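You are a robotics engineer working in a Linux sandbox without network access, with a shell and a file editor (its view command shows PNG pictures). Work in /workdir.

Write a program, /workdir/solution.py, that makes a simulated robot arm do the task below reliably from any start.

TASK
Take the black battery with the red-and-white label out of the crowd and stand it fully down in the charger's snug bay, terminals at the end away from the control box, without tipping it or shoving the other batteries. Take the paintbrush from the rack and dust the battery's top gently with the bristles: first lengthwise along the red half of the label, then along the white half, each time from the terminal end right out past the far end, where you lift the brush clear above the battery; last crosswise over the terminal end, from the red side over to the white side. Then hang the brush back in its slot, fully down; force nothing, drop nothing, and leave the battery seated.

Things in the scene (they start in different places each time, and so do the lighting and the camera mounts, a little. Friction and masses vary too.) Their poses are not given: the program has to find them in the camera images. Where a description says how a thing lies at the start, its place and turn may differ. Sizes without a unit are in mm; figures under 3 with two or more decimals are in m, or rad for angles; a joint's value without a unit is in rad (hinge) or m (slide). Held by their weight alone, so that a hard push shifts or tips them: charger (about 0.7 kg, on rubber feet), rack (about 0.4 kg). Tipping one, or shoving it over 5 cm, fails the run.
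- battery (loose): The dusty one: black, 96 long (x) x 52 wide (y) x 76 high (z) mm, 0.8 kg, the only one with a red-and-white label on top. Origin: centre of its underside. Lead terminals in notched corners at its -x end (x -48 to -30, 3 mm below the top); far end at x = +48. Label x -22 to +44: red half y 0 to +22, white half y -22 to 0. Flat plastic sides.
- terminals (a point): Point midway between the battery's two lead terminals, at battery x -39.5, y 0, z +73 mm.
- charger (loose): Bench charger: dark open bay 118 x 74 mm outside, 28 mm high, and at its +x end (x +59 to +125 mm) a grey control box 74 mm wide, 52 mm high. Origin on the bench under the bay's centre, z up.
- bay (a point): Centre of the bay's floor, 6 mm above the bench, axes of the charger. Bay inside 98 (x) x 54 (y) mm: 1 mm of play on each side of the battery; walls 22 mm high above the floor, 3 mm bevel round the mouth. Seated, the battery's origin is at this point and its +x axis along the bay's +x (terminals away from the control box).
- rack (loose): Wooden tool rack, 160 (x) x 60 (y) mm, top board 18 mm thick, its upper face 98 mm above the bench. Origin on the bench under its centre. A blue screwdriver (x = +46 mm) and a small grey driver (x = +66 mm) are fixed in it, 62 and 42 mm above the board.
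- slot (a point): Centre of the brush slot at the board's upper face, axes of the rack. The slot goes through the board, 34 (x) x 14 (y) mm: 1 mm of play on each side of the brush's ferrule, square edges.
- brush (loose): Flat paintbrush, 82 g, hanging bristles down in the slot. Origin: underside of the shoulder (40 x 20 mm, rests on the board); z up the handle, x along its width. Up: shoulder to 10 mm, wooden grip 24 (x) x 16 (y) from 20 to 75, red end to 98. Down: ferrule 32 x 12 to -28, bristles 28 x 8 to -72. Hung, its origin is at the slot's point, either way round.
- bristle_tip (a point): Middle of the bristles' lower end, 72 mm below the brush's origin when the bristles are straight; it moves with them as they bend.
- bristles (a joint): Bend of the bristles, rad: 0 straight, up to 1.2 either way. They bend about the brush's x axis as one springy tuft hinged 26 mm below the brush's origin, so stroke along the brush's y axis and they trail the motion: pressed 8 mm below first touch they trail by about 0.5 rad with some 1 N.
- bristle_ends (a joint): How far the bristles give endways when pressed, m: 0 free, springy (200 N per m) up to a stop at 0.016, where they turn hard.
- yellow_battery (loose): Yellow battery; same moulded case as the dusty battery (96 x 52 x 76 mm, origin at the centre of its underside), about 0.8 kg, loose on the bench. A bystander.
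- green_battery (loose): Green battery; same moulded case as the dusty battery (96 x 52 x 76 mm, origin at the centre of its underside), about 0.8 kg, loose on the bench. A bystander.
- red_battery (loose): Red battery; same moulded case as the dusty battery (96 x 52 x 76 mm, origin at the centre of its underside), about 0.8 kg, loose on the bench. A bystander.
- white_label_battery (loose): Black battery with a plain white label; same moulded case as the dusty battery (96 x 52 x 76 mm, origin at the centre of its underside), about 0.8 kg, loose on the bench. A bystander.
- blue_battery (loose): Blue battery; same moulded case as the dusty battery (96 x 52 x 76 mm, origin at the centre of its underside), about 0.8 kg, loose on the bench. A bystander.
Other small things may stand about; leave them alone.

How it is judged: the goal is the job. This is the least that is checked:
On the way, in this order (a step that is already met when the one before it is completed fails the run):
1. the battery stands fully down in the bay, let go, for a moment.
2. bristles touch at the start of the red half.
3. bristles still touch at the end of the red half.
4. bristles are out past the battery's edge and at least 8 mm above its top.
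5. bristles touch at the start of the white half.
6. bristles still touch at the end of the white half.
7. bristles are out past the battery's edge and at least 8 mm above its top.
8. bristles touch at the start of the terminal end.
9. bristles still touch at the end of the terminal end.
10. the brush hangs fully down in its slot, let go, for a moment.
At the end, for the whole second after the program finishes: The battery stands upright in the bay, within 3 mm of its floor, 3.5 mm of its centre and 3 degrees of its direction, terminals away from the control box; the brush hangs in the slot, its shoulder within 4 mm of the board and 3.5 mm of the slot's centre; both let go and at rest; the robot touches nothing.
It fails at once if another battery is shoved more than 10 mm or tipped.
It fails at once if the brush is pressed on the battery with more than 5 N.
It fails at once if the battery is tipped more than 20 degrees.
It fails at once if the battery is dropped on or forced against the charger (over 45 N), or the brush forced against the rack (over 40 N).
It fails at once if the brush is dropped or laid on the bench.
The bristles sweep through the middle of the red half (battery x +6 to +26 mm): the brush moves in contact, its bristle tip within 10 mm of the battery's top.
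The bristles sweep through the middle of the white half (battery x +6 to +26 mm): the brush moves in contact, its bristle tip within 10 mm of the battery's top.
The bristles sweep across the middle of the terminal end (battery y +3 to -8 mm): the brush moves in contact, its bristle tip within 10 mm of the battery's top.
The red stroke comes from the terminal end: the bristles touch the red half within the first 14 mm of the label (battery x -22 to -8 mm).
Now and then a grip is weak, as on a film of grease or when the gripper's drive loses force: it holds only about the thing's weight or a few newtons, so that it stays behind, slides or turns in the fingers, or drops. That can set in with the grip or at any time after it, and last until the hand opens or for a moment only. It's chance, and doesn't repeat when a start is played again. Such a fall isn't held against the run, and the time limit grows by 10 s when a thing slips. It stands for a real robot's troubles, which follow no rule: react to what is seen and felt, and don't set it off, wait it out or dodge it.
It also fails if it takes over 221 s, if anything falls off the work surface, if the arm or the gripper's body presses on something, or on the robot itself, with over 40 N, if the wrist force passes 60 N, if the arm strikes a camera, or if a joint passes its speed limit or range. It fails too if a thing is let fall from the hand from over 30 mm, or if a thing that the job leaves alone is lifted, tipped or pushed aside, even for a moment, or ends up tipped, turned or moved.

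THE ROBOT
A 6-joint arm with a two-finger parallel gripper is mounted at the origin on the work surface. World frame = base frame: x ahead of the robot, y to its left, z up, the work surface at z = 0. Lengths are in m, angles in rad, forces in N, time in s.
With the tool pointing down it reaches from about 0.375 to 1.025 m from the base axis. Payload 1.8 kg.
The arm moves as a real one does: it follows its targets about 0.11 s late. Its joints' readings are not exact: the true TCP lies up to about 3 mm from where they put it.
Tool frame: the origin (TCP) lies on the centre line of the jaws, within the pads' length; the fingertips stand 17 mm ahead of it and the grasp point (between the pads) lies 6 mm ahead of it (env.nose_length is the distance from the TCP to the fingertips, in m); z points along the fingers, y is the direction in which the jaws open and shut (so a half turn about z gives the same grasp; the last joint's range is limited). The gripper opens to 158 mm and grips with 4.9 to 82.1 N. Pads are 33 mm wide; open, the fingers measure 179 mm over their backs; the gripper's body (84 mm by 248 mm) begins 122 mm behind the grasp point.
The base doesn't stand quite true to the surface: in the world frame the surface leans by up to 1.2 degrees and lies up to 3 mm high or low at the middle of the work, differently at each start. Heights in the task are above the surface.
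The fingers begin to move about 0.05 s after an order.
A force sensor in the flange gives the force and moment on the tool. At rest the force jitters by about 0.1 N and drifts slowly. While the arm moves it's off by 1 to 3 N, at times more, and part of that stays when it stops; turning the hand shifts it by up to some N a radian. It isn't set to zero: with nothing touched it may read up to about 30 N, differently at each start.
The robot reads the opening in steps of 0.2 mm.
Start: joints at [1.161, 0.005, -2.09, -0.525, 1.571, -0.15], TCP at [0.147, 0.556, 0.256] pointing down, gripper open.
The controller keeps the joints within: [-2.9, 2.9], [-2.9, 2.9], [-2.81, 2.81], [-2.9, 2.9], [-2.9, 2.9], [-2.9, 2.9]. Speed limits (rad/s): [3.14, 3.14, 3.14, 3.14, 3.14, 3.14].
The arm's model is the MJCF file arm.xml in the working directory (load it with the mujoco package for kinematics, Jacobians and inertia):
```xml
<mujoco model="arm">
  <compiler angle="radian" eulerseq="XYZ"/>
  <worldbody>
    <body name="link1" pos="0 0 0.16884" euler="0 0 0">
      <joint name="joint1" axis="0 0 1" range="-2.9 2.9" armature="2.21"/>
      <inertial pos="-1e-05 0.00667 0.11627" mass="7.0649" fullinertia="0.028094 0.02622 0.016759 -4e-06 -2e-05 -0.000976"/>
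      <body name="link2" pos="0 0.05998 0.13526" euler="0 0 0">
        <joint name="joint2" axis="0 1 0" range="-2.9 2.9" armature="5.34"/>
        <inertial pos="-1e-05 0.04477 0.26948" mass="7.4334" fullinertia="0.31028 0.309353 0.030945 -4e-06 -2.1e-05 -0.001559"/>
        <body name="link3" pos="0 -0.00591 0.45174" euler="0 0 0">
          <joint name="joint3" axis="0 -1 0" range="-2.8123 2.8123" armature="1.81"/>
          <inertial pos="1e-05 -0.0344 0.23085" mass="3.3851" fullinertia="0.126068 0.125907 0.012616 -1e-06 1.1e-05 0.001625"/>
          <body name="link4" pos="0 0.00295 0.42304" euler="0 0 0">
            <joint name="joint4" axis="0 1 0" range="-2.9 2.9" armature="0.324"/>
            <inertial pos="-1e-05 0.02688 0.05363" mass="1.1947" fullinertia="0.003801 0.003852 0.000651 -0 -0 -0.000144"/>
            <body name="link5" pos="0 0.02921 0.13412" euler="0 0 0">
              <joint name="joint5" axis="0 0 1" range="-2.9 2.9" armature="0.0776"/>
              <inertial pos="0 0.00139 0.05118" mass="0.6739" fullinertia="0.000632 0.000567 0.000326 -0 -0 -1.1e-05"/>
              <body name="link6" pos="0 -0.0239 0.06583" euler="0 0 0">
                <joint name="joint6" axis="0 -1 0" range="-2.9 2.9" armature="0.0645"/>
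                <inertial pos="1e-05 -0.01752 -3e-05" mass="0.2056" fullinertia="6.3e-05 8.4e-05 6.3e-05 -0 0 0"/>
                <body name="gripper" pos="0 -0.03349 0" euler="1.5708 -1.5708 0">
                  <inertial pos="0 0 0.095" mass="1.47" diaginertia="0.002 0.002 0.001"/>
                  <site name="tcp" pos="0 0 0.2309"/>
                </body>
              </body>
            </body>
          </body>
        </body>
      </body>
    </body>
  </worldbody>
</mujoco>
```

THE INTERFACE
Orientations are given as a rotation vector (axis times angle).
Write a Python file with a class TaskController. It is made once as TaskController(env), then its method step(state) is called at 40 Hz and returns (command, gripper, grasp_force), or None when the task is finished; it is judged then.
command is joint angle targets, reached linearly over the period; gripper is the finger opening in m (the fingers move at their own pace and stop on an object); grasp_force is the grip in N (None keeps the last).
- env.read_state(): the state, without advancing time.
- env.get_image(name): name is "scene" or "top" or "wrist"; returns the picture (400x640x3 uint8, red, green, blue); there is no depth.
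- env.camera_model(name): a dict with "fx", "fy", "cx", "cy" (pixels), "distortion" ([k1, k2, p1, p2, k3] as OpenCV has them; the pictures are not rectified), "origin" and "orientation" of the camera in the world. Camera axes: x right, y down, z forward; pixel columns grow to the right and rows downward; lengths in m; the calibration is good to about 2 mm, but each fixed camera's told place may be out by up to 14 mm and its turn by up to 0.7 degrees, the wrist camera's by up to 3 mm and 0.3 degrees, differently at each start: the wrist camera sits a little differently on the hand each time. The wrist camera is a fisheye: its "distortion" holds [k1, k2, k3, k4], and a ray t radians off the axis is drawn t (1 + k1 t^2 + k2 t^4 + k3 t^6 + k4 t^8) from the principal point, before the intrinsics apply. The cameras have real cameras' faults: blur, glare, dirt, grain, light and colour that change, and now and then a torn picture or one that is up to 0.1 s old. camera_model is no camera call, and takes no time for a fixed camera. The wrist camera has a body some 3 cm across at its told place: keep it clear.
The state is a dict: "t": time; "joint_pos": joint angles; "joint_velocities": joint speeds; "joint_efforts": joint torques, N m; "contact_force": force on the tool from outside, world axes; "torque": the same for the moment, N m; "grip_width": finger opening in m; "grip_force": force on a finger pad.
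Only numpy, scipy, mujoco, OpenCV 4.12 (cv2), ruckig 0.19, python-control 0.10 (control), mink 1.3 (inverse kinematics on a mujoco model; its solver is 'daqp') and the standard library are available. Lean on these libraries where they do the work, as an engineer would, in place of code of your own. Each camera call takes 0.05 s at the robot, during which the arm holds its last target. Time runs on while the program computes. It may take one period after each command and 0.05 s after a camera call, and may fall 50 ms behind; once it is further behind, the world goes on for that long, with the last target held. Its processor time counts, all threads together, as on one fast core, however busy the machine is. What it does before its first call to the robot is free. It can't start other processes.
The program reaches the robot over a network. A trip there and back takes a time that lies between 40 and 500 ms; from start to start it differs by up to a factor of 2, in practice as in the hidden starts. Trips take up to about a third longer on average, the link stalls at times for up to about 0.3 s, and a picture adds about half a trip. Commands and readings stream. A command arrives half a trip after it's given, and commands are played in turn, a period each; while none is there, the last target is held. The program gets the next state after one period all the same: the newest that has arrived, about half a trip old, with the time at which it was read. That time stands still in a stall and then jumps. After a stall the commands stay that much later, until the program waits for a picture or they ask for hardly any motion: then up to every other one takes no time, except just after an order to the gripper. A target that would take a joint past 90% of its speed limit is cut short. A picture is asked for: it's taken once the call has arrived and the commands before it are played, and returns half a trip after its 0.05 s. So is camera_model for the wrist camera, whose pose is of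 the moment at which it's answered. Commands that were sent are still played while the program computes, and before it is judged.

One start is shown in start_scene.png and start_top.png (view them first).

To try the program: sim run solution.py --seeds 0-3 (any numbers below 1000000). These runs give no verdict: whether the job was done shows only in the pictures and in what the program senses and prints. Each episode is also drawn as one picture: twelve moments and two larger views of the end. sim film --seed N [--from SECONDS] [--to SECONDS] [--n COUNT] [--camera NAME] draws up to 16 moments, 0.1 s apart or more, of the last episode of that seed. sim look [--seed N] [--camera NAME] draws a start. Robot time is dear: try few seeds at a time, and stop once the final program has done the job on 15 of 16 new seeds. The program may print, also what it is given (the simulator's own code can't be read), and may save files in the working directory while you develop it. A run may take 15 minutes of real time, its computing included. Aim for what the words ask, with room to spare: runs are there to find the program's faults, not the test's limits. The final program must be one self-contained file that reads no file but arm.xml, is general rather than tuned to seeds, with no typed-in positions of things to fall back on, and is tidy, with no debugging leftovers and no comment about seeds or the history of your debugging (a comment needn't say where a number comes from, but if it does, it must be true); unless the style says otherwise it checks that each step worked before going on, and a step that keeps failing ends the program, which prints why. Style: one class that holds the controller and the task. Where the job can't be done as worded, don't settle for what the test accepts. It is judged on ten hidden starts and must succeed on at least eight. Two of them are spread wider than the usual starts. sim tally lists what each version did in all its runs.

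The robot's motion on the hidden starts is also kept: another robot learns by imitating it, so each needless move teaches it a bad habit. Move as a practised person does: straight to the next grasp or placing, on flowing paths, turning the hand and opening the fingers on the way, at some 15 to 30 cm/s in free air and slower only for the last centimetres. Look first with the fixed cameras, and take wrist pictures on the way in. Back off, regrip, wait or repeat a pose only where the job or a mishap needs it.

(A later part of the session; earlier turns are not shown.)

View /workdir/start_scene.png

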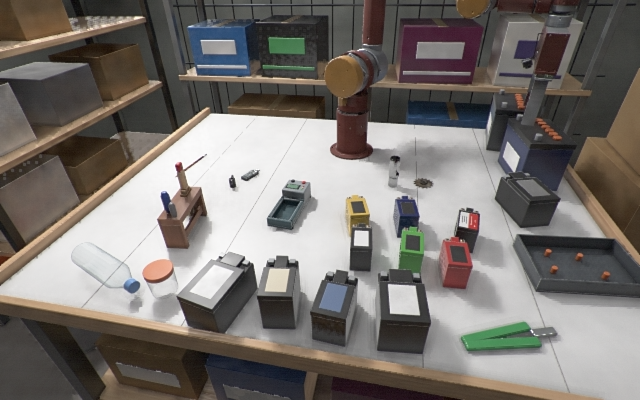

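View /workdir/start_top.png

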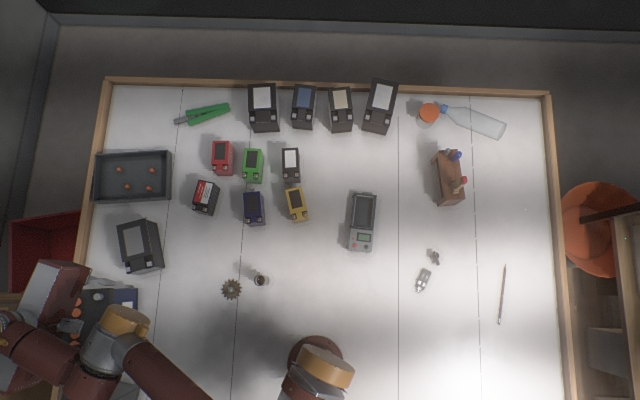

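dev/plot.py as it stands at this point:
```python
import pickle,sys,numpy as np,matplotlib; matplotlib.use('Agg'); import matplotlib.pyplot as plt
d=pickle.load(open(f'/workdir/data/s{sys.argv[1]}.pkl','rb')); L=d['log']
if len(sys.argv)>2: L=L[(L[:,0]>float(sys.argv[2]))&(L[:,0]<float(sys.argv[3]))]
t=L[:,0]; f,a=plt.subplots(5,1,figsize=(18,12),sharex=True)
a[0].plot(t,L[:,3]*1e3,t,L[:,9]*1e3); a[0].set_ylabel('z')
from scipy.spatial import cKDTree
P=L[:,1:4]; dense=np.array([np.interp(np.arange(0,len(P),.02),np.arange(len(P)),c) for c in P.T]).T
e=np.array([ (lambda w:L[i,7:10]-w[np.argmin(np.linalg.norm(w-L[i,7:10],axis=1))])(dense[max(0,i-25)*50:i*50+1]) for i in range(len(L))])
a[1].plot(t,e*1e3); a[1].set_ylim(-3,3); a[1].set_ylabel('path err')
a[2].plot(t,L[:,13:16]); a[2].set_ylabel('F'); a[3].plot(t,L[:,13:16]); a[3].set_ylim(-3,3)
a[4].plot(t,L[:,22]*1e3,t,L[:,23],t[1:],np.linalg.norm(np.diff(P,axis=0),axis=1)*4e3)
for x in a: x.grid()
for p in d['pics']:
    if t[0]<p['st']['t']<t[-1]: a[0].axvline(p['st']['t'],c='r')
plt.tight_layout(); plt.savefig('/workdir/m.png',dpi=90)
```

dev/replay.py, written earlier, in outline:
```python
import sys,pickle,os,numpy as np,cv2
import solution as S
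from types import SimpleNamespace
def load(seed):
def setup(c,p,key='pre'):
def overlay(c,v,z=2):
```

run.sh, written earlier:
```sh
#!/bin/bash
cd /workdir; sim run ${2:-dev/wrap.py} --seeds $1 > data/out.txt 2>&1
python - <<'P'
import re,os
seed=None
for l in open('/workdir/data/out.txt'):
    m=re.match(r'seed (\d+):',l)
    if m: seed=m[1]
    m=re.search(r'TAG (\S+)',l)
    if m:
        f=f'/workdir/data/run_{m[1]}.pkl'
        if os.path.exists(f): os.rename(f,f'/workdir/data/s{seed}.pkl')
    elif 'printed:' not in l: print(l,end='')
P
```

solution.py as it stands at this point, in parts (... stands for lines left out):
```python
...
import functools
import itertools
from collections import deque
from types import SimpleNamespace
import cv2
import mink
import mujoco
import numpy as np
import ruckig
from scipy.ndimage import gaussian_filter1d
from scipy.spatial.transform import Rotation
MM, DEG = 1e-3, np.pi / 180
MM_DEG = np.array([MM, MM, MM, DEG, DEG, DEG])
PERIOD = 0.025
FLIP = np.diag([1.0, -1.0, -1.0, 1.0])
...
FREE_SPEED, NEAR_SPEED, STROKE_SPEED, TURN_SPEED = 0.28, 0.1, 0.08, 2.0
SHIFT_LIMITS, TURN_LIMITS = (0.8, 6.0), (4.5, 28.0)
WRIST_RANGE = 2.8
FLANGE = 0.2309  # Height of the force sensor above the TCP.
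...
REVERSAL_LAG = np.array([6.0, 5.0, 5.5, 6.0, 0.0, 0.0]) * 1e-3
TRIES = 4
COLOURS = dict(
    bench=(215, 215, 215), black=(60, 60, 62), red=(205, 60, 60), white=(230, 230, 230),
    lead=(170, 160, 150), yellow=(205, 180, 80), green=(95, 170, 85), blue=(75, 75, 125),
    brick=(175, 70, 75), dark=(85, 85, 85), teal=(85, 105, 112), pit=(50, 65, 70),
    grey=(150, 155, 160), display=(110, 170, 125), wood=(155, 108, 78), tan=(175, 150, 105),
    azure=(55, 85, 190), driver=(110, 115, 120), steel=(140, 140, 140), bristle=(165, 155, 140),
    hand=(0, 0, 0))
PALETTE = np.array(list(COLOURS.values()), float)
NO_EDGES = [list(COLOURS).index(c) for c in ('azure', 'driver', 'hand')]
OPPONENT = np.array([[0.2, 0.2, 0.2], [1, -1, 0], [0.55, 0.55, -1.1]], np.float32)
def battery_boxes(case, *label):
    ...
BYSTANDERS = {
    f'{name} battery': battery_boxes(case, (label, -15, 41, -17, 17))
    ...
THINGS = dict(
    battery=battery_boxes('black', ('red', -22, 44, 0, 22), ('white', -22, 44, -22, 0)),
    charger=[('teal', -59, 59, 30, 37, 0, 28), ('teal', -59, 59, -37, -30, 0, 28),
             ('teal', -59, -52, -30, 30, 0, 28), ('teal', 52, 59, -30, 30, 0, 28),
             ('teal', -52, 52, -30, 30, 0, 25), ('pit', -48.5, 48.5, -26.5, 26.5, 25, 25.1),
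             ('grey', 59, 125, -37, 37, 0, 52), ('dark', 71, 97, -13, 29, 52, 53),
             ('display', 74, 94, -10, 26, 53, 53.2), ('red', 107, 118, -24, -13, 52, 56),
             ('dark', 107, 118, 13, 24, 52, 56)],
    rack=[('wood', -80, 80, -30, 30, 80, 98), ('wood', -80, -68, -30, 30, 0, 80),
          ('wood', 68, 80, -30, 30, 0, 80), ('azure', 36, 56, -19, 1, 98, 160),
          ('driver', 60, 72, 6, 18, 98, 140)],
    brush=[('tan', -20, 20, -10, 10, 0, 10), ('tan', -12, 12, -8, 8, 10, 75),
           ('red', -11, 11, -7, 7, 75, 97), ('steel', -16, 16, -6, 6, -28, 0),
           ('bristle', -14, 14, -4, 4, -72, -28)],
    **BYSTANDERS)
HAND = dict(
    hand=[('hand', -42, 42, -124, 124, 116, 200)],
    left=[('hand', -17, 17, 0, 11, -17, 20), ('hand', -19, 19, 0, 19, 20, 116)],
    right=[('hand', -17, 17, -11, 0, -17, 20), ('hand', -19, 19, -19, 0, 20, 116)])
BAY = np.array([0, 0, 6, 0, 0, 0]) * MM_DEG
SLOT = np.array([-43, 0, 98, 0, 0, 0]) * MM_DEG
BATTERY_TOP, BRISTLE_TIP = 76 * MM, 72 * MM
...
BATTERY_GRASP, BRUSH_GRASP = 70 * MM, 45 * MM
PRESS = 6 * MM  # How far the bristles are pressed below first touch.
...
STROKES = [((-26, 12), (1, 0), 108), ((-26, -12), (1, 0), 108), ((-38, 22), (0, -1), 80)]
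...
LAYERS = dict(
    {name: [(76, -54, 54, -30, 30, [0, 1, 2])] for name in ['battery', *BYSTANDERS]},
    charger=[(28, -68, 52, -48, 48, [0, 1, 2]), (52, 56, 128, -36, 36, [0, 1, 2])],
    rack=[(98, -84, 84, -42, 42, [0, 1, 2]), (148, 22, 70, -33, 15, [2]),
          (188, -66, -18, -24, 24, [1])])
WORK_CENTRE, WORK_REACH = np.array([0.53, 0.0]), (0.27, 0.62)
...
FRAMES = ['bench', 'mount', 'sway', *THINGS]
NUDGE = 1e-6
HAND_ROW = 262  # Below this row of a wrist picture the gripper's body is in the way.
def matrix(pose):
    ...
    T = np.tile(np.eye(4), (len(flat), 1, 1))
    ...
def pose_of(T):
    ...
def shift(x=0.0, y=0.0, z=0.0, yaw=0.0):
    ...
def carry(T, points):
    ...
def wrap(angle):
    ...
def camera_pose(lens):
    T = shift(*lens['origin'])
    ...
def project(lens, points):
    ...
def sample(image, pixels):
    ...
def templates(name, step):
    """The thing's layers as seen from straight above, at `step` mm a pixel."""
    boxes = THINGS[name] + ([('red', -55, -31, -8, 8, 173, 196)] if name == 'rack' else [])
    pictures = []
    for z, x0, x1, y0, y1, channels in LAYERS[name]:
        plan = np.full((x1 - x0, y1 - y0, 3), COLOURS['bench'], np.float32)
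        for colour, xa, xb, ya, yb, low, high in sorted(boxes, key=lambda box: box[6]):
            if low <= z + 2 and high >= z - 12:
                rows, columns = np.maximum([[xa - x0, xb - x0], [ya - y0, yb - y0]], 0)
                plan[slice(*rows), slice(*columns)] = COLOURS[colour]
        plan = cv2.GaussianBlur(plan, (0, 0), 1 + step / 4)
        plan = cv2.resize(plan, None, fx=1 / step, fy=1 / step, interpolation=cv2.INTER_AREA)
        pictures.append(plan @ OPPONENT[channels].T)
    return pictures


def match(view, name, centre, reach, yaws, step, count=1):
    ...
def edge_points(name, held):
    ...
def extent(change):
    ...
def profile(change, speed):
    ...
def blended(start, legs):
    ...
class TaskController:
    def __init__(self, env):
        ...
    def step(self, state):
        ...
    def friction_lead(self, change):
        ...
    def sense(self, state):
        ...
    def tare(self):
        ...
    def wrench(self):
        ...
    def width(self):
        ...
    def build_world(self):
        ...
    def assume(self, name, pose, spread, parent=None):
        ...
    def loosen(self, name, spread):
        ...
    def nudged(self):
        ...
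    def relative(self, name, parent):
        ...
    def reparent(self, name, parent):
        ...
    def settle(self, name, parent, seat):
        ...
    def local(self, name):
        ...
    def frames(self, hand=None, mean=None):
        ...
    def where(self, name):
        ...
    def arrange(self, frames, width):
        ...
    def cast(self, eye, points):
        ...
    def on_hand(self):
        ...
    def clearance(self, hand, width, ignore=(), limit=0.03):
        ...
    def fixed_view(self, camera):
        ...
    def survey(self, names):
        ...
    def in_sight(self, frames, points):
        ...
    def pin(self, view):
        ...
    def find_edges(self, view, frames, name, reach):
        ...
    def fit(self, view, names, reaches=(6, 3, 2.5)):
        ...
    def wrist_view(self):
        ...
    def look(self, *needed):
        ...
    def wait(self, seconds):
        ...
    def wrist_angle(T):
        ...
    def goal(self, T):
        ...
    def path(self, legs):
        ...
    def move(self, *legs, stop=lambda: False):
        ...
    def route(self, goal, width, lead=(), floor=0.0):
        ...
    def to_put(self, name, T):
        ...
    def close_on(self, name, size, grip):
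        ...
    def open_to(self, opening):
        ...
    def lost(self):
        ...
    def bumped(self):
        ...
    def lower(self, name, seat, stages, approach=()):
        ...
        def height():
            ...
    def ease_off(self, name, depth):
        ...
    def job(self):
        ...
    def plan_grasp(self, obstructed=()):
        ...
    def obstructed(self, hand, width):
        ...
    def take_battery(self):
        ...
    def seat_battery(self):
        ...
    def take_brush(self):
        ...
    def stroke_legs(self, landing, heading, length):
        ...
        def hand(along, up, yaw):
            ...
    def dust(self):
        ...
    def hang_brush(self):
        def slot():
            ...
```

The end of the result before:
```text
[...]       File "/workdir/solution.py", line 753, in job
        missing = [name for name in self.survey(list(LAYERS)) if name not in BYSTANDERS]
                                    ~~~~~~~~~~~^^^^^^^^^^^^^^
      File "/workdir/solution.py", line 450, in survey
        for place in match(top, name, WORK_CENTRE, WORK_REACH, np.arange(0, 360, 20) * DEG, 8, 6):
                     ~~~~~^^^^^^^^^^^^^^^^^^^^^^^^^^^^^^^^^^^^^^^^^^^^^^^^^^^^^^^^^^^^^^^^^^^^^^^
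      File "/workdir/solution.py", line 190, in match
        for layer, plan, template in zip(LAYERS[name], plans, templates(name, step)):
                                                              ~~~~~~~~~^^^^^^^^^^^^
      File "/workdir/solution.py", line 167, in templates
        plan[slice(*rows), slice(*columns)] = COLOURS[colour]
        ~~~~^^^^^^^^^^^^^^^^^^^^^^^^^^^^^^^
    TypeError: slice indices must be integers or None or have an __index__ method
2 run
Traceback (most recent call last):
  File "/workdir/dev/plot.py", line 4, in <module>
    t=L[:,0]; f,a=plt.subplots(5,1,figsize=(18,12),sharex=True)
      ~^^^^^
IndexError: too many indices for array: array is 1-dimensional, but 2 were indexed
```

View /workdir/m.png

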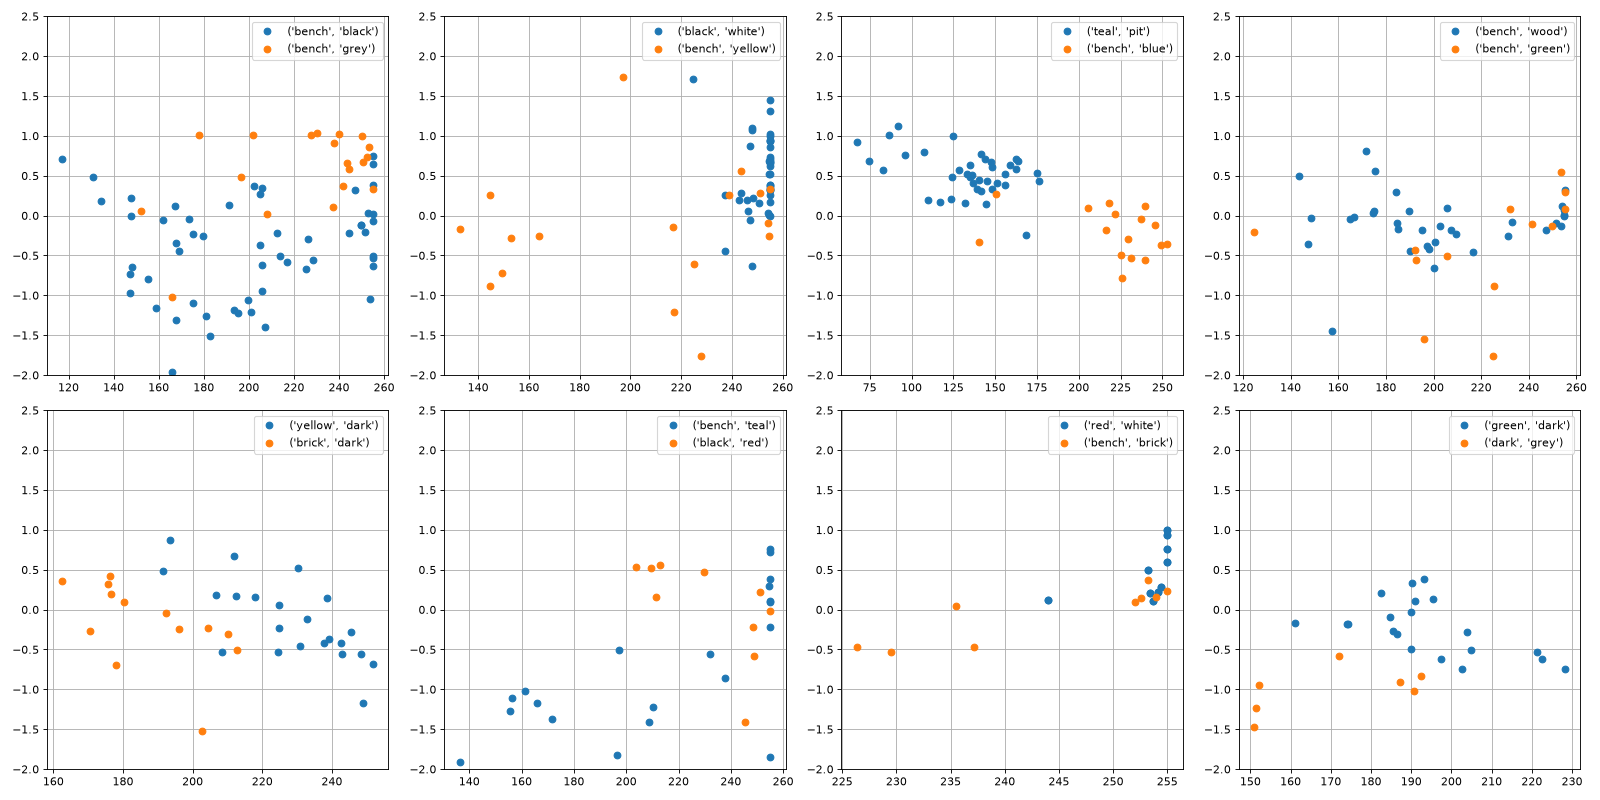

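```bash
cd /workdir; sed -i 's/\[ya - y0, yb - y0\]\], 0)$/[ya - y0, yb - y0]], 0).astype(int)/' solution.py; dev/run.sh 1-2 && python dev/plot.py 1
```

View /workdir/m.png

```text
seed 1: ran (42.27 s, 1.71 s of it while the program computed)
  peaks (forces smoothed over 0.04 s; joint_speed as a share of its limit): {'wrist_N': 17.26, 'joint_speed': 0.67}
      look t=5.3 [('battery', 0.86)] True bench [-0.97 -0.    0.  ] mount [ 0.07 -0.07  0.35 -0.    0.   -0.01]
      look t=9.8 [('battery', 0.94), ('charger', 0.82)] True bench [ 0.57 -0.43  0.11] mount [ 0.11 -1.04 -0.21 -0.02  0.09 -0.05] battery [ -0.81   0.   -68.84  -0.41   0.   -89.99]
    battery height 0.01735410485726278 [-1.7   0.97  3.11  0.36  0.52  0.05]
    side [ 0.33 -1.7 ]
    battery height 0.015355413794250195 [-3.    1.7   2.68  0.57  0.93  0.08]
    side [ 0.2  -1.25]
    battery height 0.014558460397155207 [-2.36  2.53  2.58  0.96  0.75  0.02]
    side [-0.19 -1.94]
    battery height 0.01359436866957821 [-1.88  3.45  2.52  1.12  0.65 -0.13]
    side [ 0.31 -1.98]
    battery height 0.001195868750012312 [-1.49  1.67  4.05  0.7   0.7  -0.06]
      look t=20.8 [('rack', 1.0)] True bench [ 0.42 -0.77  0.03] mount [ 1.62 -1.03 -0.02 -0.05 -0.01 -0.09] battery [0. 0. 6. 0. 0. 0.]
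    brush 0.015872 [-0.53  0.69  0.12  0.03  0.08  0.01] 39.992128014564514
      look t=25.3 [('battery', 0.75)] True bench [ 0.55 -0.7   0.31] mount [ 1.53 -1.02 -0.06  0.   -0.02 -0.1 ] battery [-0.54  0.57  6.   -0.02 -0.02  0.26] brush [ -0.12   0.   -45.05   0.     0.27   0.  ]
      look t=35.2 [('rack', 1.0)] True bench [ 0.63 -0.71  0.24] mount [ 1.45 -1.02 -0.09 -0.02 -0.01 -0.1 ] battery [-0.52  0.5   6.   -0.02 -0.01  0.38] brush [ -0.25   0.   -44.97   0.     0.2    0.  ]
    brush height -0.0002020708310149777 [-0.57  0.56  3.32  0.15  0.23 -0.  ]
      look t=40.8 [('rack', 1.0)] True bench [ 0.63 -0.68  0.2 ] mount [ 1.4  -1.03 -0.08 -0.03 -0.   -0.1 ] battery [-0.55  0.44  6.   -0.02 -0.01  0.41]
seed 2: ran (43.88 s, 1.68 s of it while the program computed)
  peaks (forces smoothed over 0.04 s; joint_speed as a share of its limit): {'wrist_N': 20.33, 'joint_speed': 0.69}
      look t=5.3 [('battery', 0.77)] True bench [ 0.54 -0.04 -0.14] mount [-0.01 -0.08 -0.19  0.01 -0.01  0.  ]
      look t=10.0 [('battery', 0.9), ('charger', 0.74)] True bench [ 2.09 -0.12 -0.23] mount [ 1.37  1.37 -0.75  0.05  0.03  0.03] battery [  1.13  -0.   -68.27  -0.06  -0.   -90.02]
    battery height 0.01688579801163316 [-0.93  0.78  3.11  0.21  0.34 -0.03]
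    side [ 0.09 -0.39]
    battery height 0.004701129387390862 [ 0.28  3.8   2.58  1.24 -0.14 -0.11]
    side [-0.56 -1.34]
    battery height -0.0007158323638907374 [-1.3  -3.3   2.7  -0.81  0.31 -0.09]
      look t=20.4 [('rack', 1.0)] True bench [ 1.11 -0.03 -0.43] mount [ 2.16  1.34 -0.41  0.08 -0.06 -0.04] battery [-0.16  0.17  6.   -0.    0.    0.07]
    brush 0.015872 [ 0.59  1.04 -0.36  0.07 -0.    0.  ] 39.97765123844147
      look t=25.7 [('battery', 0.73)] True bench [ 1.33  0.02 -0.25] mount [ 1.95  1.34 -0.49  0.13 -0.04 -0.07] battery [-0.66  0.25  6.   -0.01 -0.01  0.11] brush [ -0.4    0.   -44.56   0.     0.18   0.  ]
      look t=36.8 [('rack', 1.0)] True bench [ 1.38 -0.03 -0.35] mount [ 2.08  1.33 -0.51  0.13 -0.03 -0.07] battery [-0.74  0.15  6.   -0.   -0.01  0.19] brush [ -0.36   0.   -44.41   0.     0.08   0.  ]
    brush height -0.0003122322071072853 [-0.65  1.88  2.83  0.46  0.17  0.  ]
      look t=42.5 [('rack', 1.0)] True bench [ 1.26  0.03 -0.41] mount [ 2.11  1.32 -0.46  0.12 -0.03 -0.07] battery [-0.87  0.01  6.01  0.01 -0.    0.25]
seed 1 drawn, picture: /workdir/pics/film_10_1.png
seed 2 drawn, picture: /workdir/pics/film_10_2.png
2 run
```

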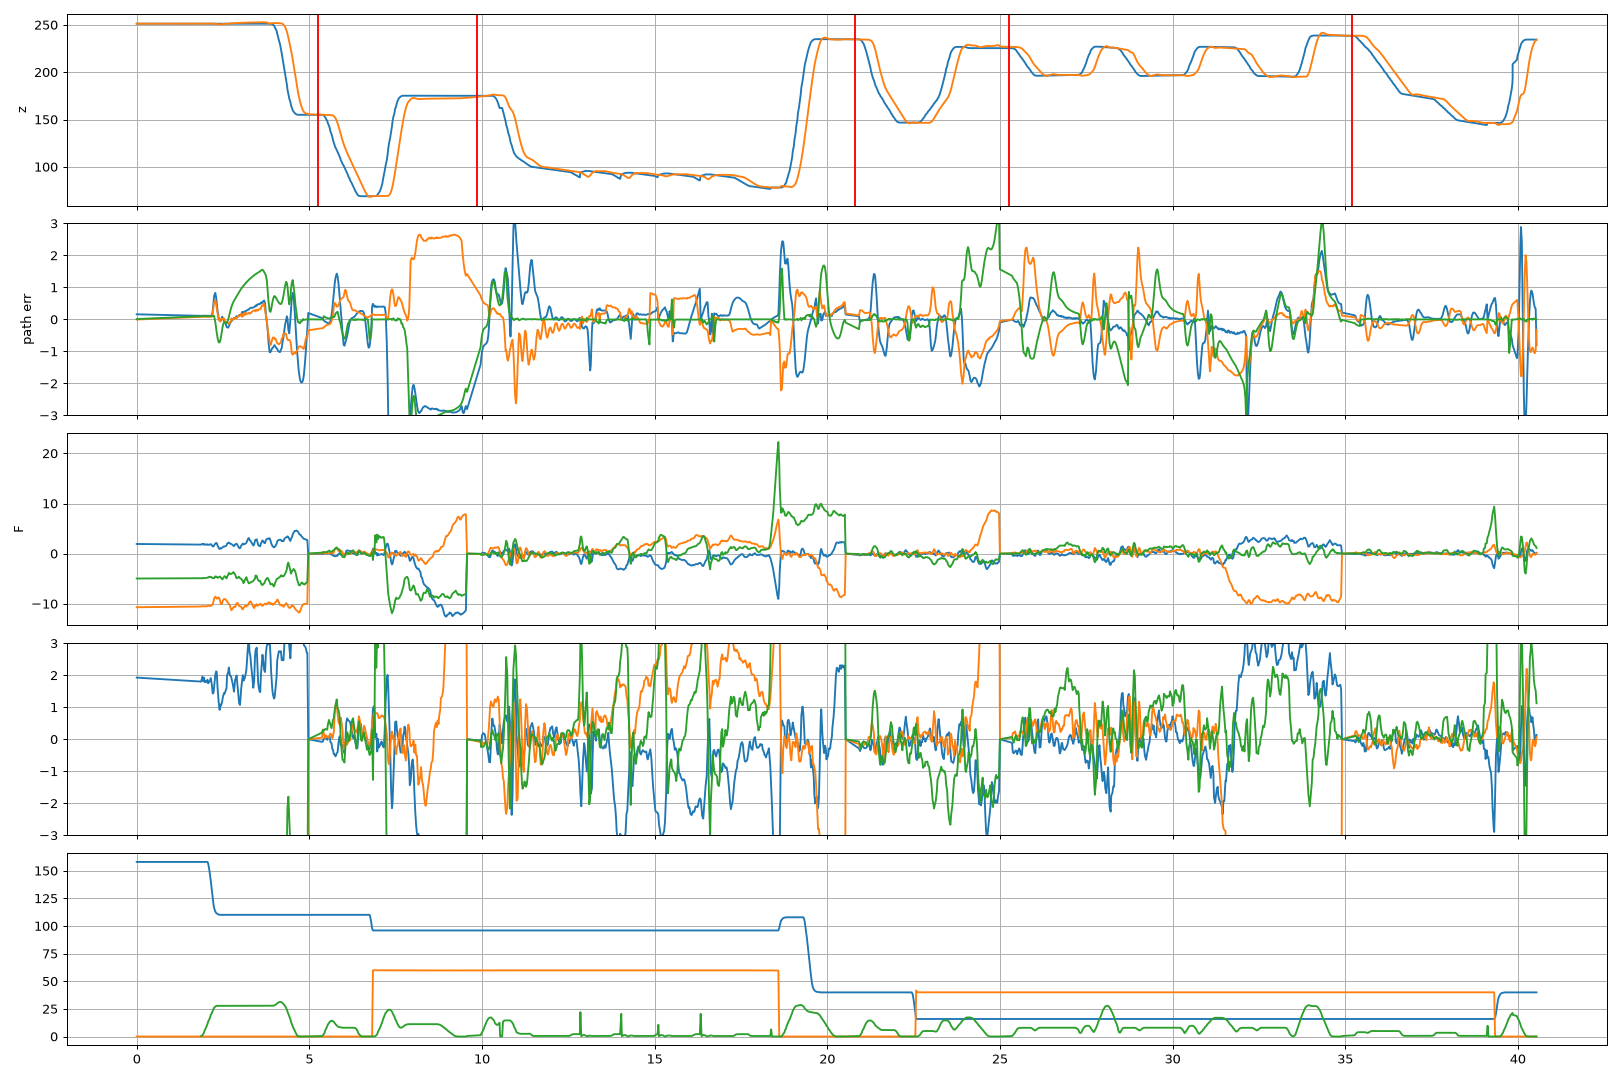

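```bash
cd /workdir; cat > dev/d.py <<'E'
from replay import *
import matplotlib; matplotlib.use('Agg'); import matplotlib.pyplot as plt
f,a=plt.subplots(4,2,figsize=(18,12),width_ratios=[3,1]); k=0
for s in (1,2):
  d,c=load(s)
  for i in (3,4):
    v=setup(c,d['pics'][i],'post'); F=c.frames(); c.arrange(F,c.width); e=c.find_edges(v,F,'brush',5); T=np.linalg.inv(F['camera'])@F['brush']
    px=S.project(v.lens,S.carry(T,e['point'])); r=e['target']-px
    print(s,i,*[f"{int(x)//12}.{int(x)%12}[{(e['edge']==x).sum()}]:{np.median(r[e['edge']==x],0)}" for x in np.unique(e['edge'])])
    P=np.array([[14,0,-72],[20,0,0],[20,0,10],[12,0,75],[11,0,97],[-11,0,97]])*1e-3; q=S.project(v.lens,S.carry(T,P)); rows=np.arange(170,270,.25); col=np.polyval(np.polyfit(q[:,1],q[:,0],1),rows)
    pr=np.mean([S.sample(v.image,np.c_[col+o,rows][None])[0] for o in (-1.5,0,1.5)],0)
    for j,cc in enumerate('rgb'): a[k,0].plot(rows,pr[:,j],cc)
    for y in q[:,1]: a[k,0].axvline(y,c='k')
    a[k,1].imshow(v.image[175:265,275:340].astype('u1').transpose(1,0,2)); k+=1
plt.tight_layout(); plt.savefig('m.png',dpi=90)
E
python dev/d.py
```

View /workdir/m.png

View /workdir/pics/film_10_2.png

```text
1 3 0.1[2]:[ 0.19 -0.  ] 0.3[2]:[ 0.47 -0.01] 0.6[2]:[0.   0.47] 0.10[3]:[-0.11  0.  ] 0.11[3]:[0.75 0.29] 2.6[4]:[0.01 4.23] 3.10[2]:[0.54 0.03] 3.11[1]:[-3.05 -0.87] 4.6[2]:[-0.   -0.57] 4.11[10]:[2.22 0.53]
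1 4 0.1[2]:[ 0.85 -0.  ] 0.3[2]:[-0.51  0.01] 0.6[2]:[0.   0.67] 0.10[3]:[ 0.33 -0.01] 0.11[3]:[-0.09 -0.03] 2.6[4]:[-0.   -0.84] 3.10[2]:[1.34 0.08] 3.11[1]:[2.41 0.68] 4.6[2]:[-0.   -0.46] 4.10[4]:[-0.75 -0.07] 4.11[10]:[1.46 0.34]
2 3 0.1[2]:[0.76 0.  ] 0.3[2]:[ 1.03 -0.01] 0.6[1]:[-0.   -0.45] 0.10[3]:[ 1.94 -0.11] 0.11[3]:[1.32 0.46] 2.6[4]:[-0.   -2.96] 3.11[1]:[-0.38 -0.09] 4.6[2]:[-0.   -1.33] 4.11[10]:[-0.01 -0.  ]
2 4 0.1[2]:[-2.87 -0.  ] 0.3[2]:[ 0.01 -0.  ] 0.6[2]:[-0.   -0.38] 0.10[3]:[-2.3   0.13] 0.11[3]:[0.36 0.12] 2.6[4]:[-0.   -3.74] 3.10[2]:[-0.72 -0.02] 3.11[1]:[1.33 0.32] 4.6[2]:[-0.01 -5.21] 4.10[6]:[-1.08 -0.06] 4.11[10]:[-0.92 -0.18]
```

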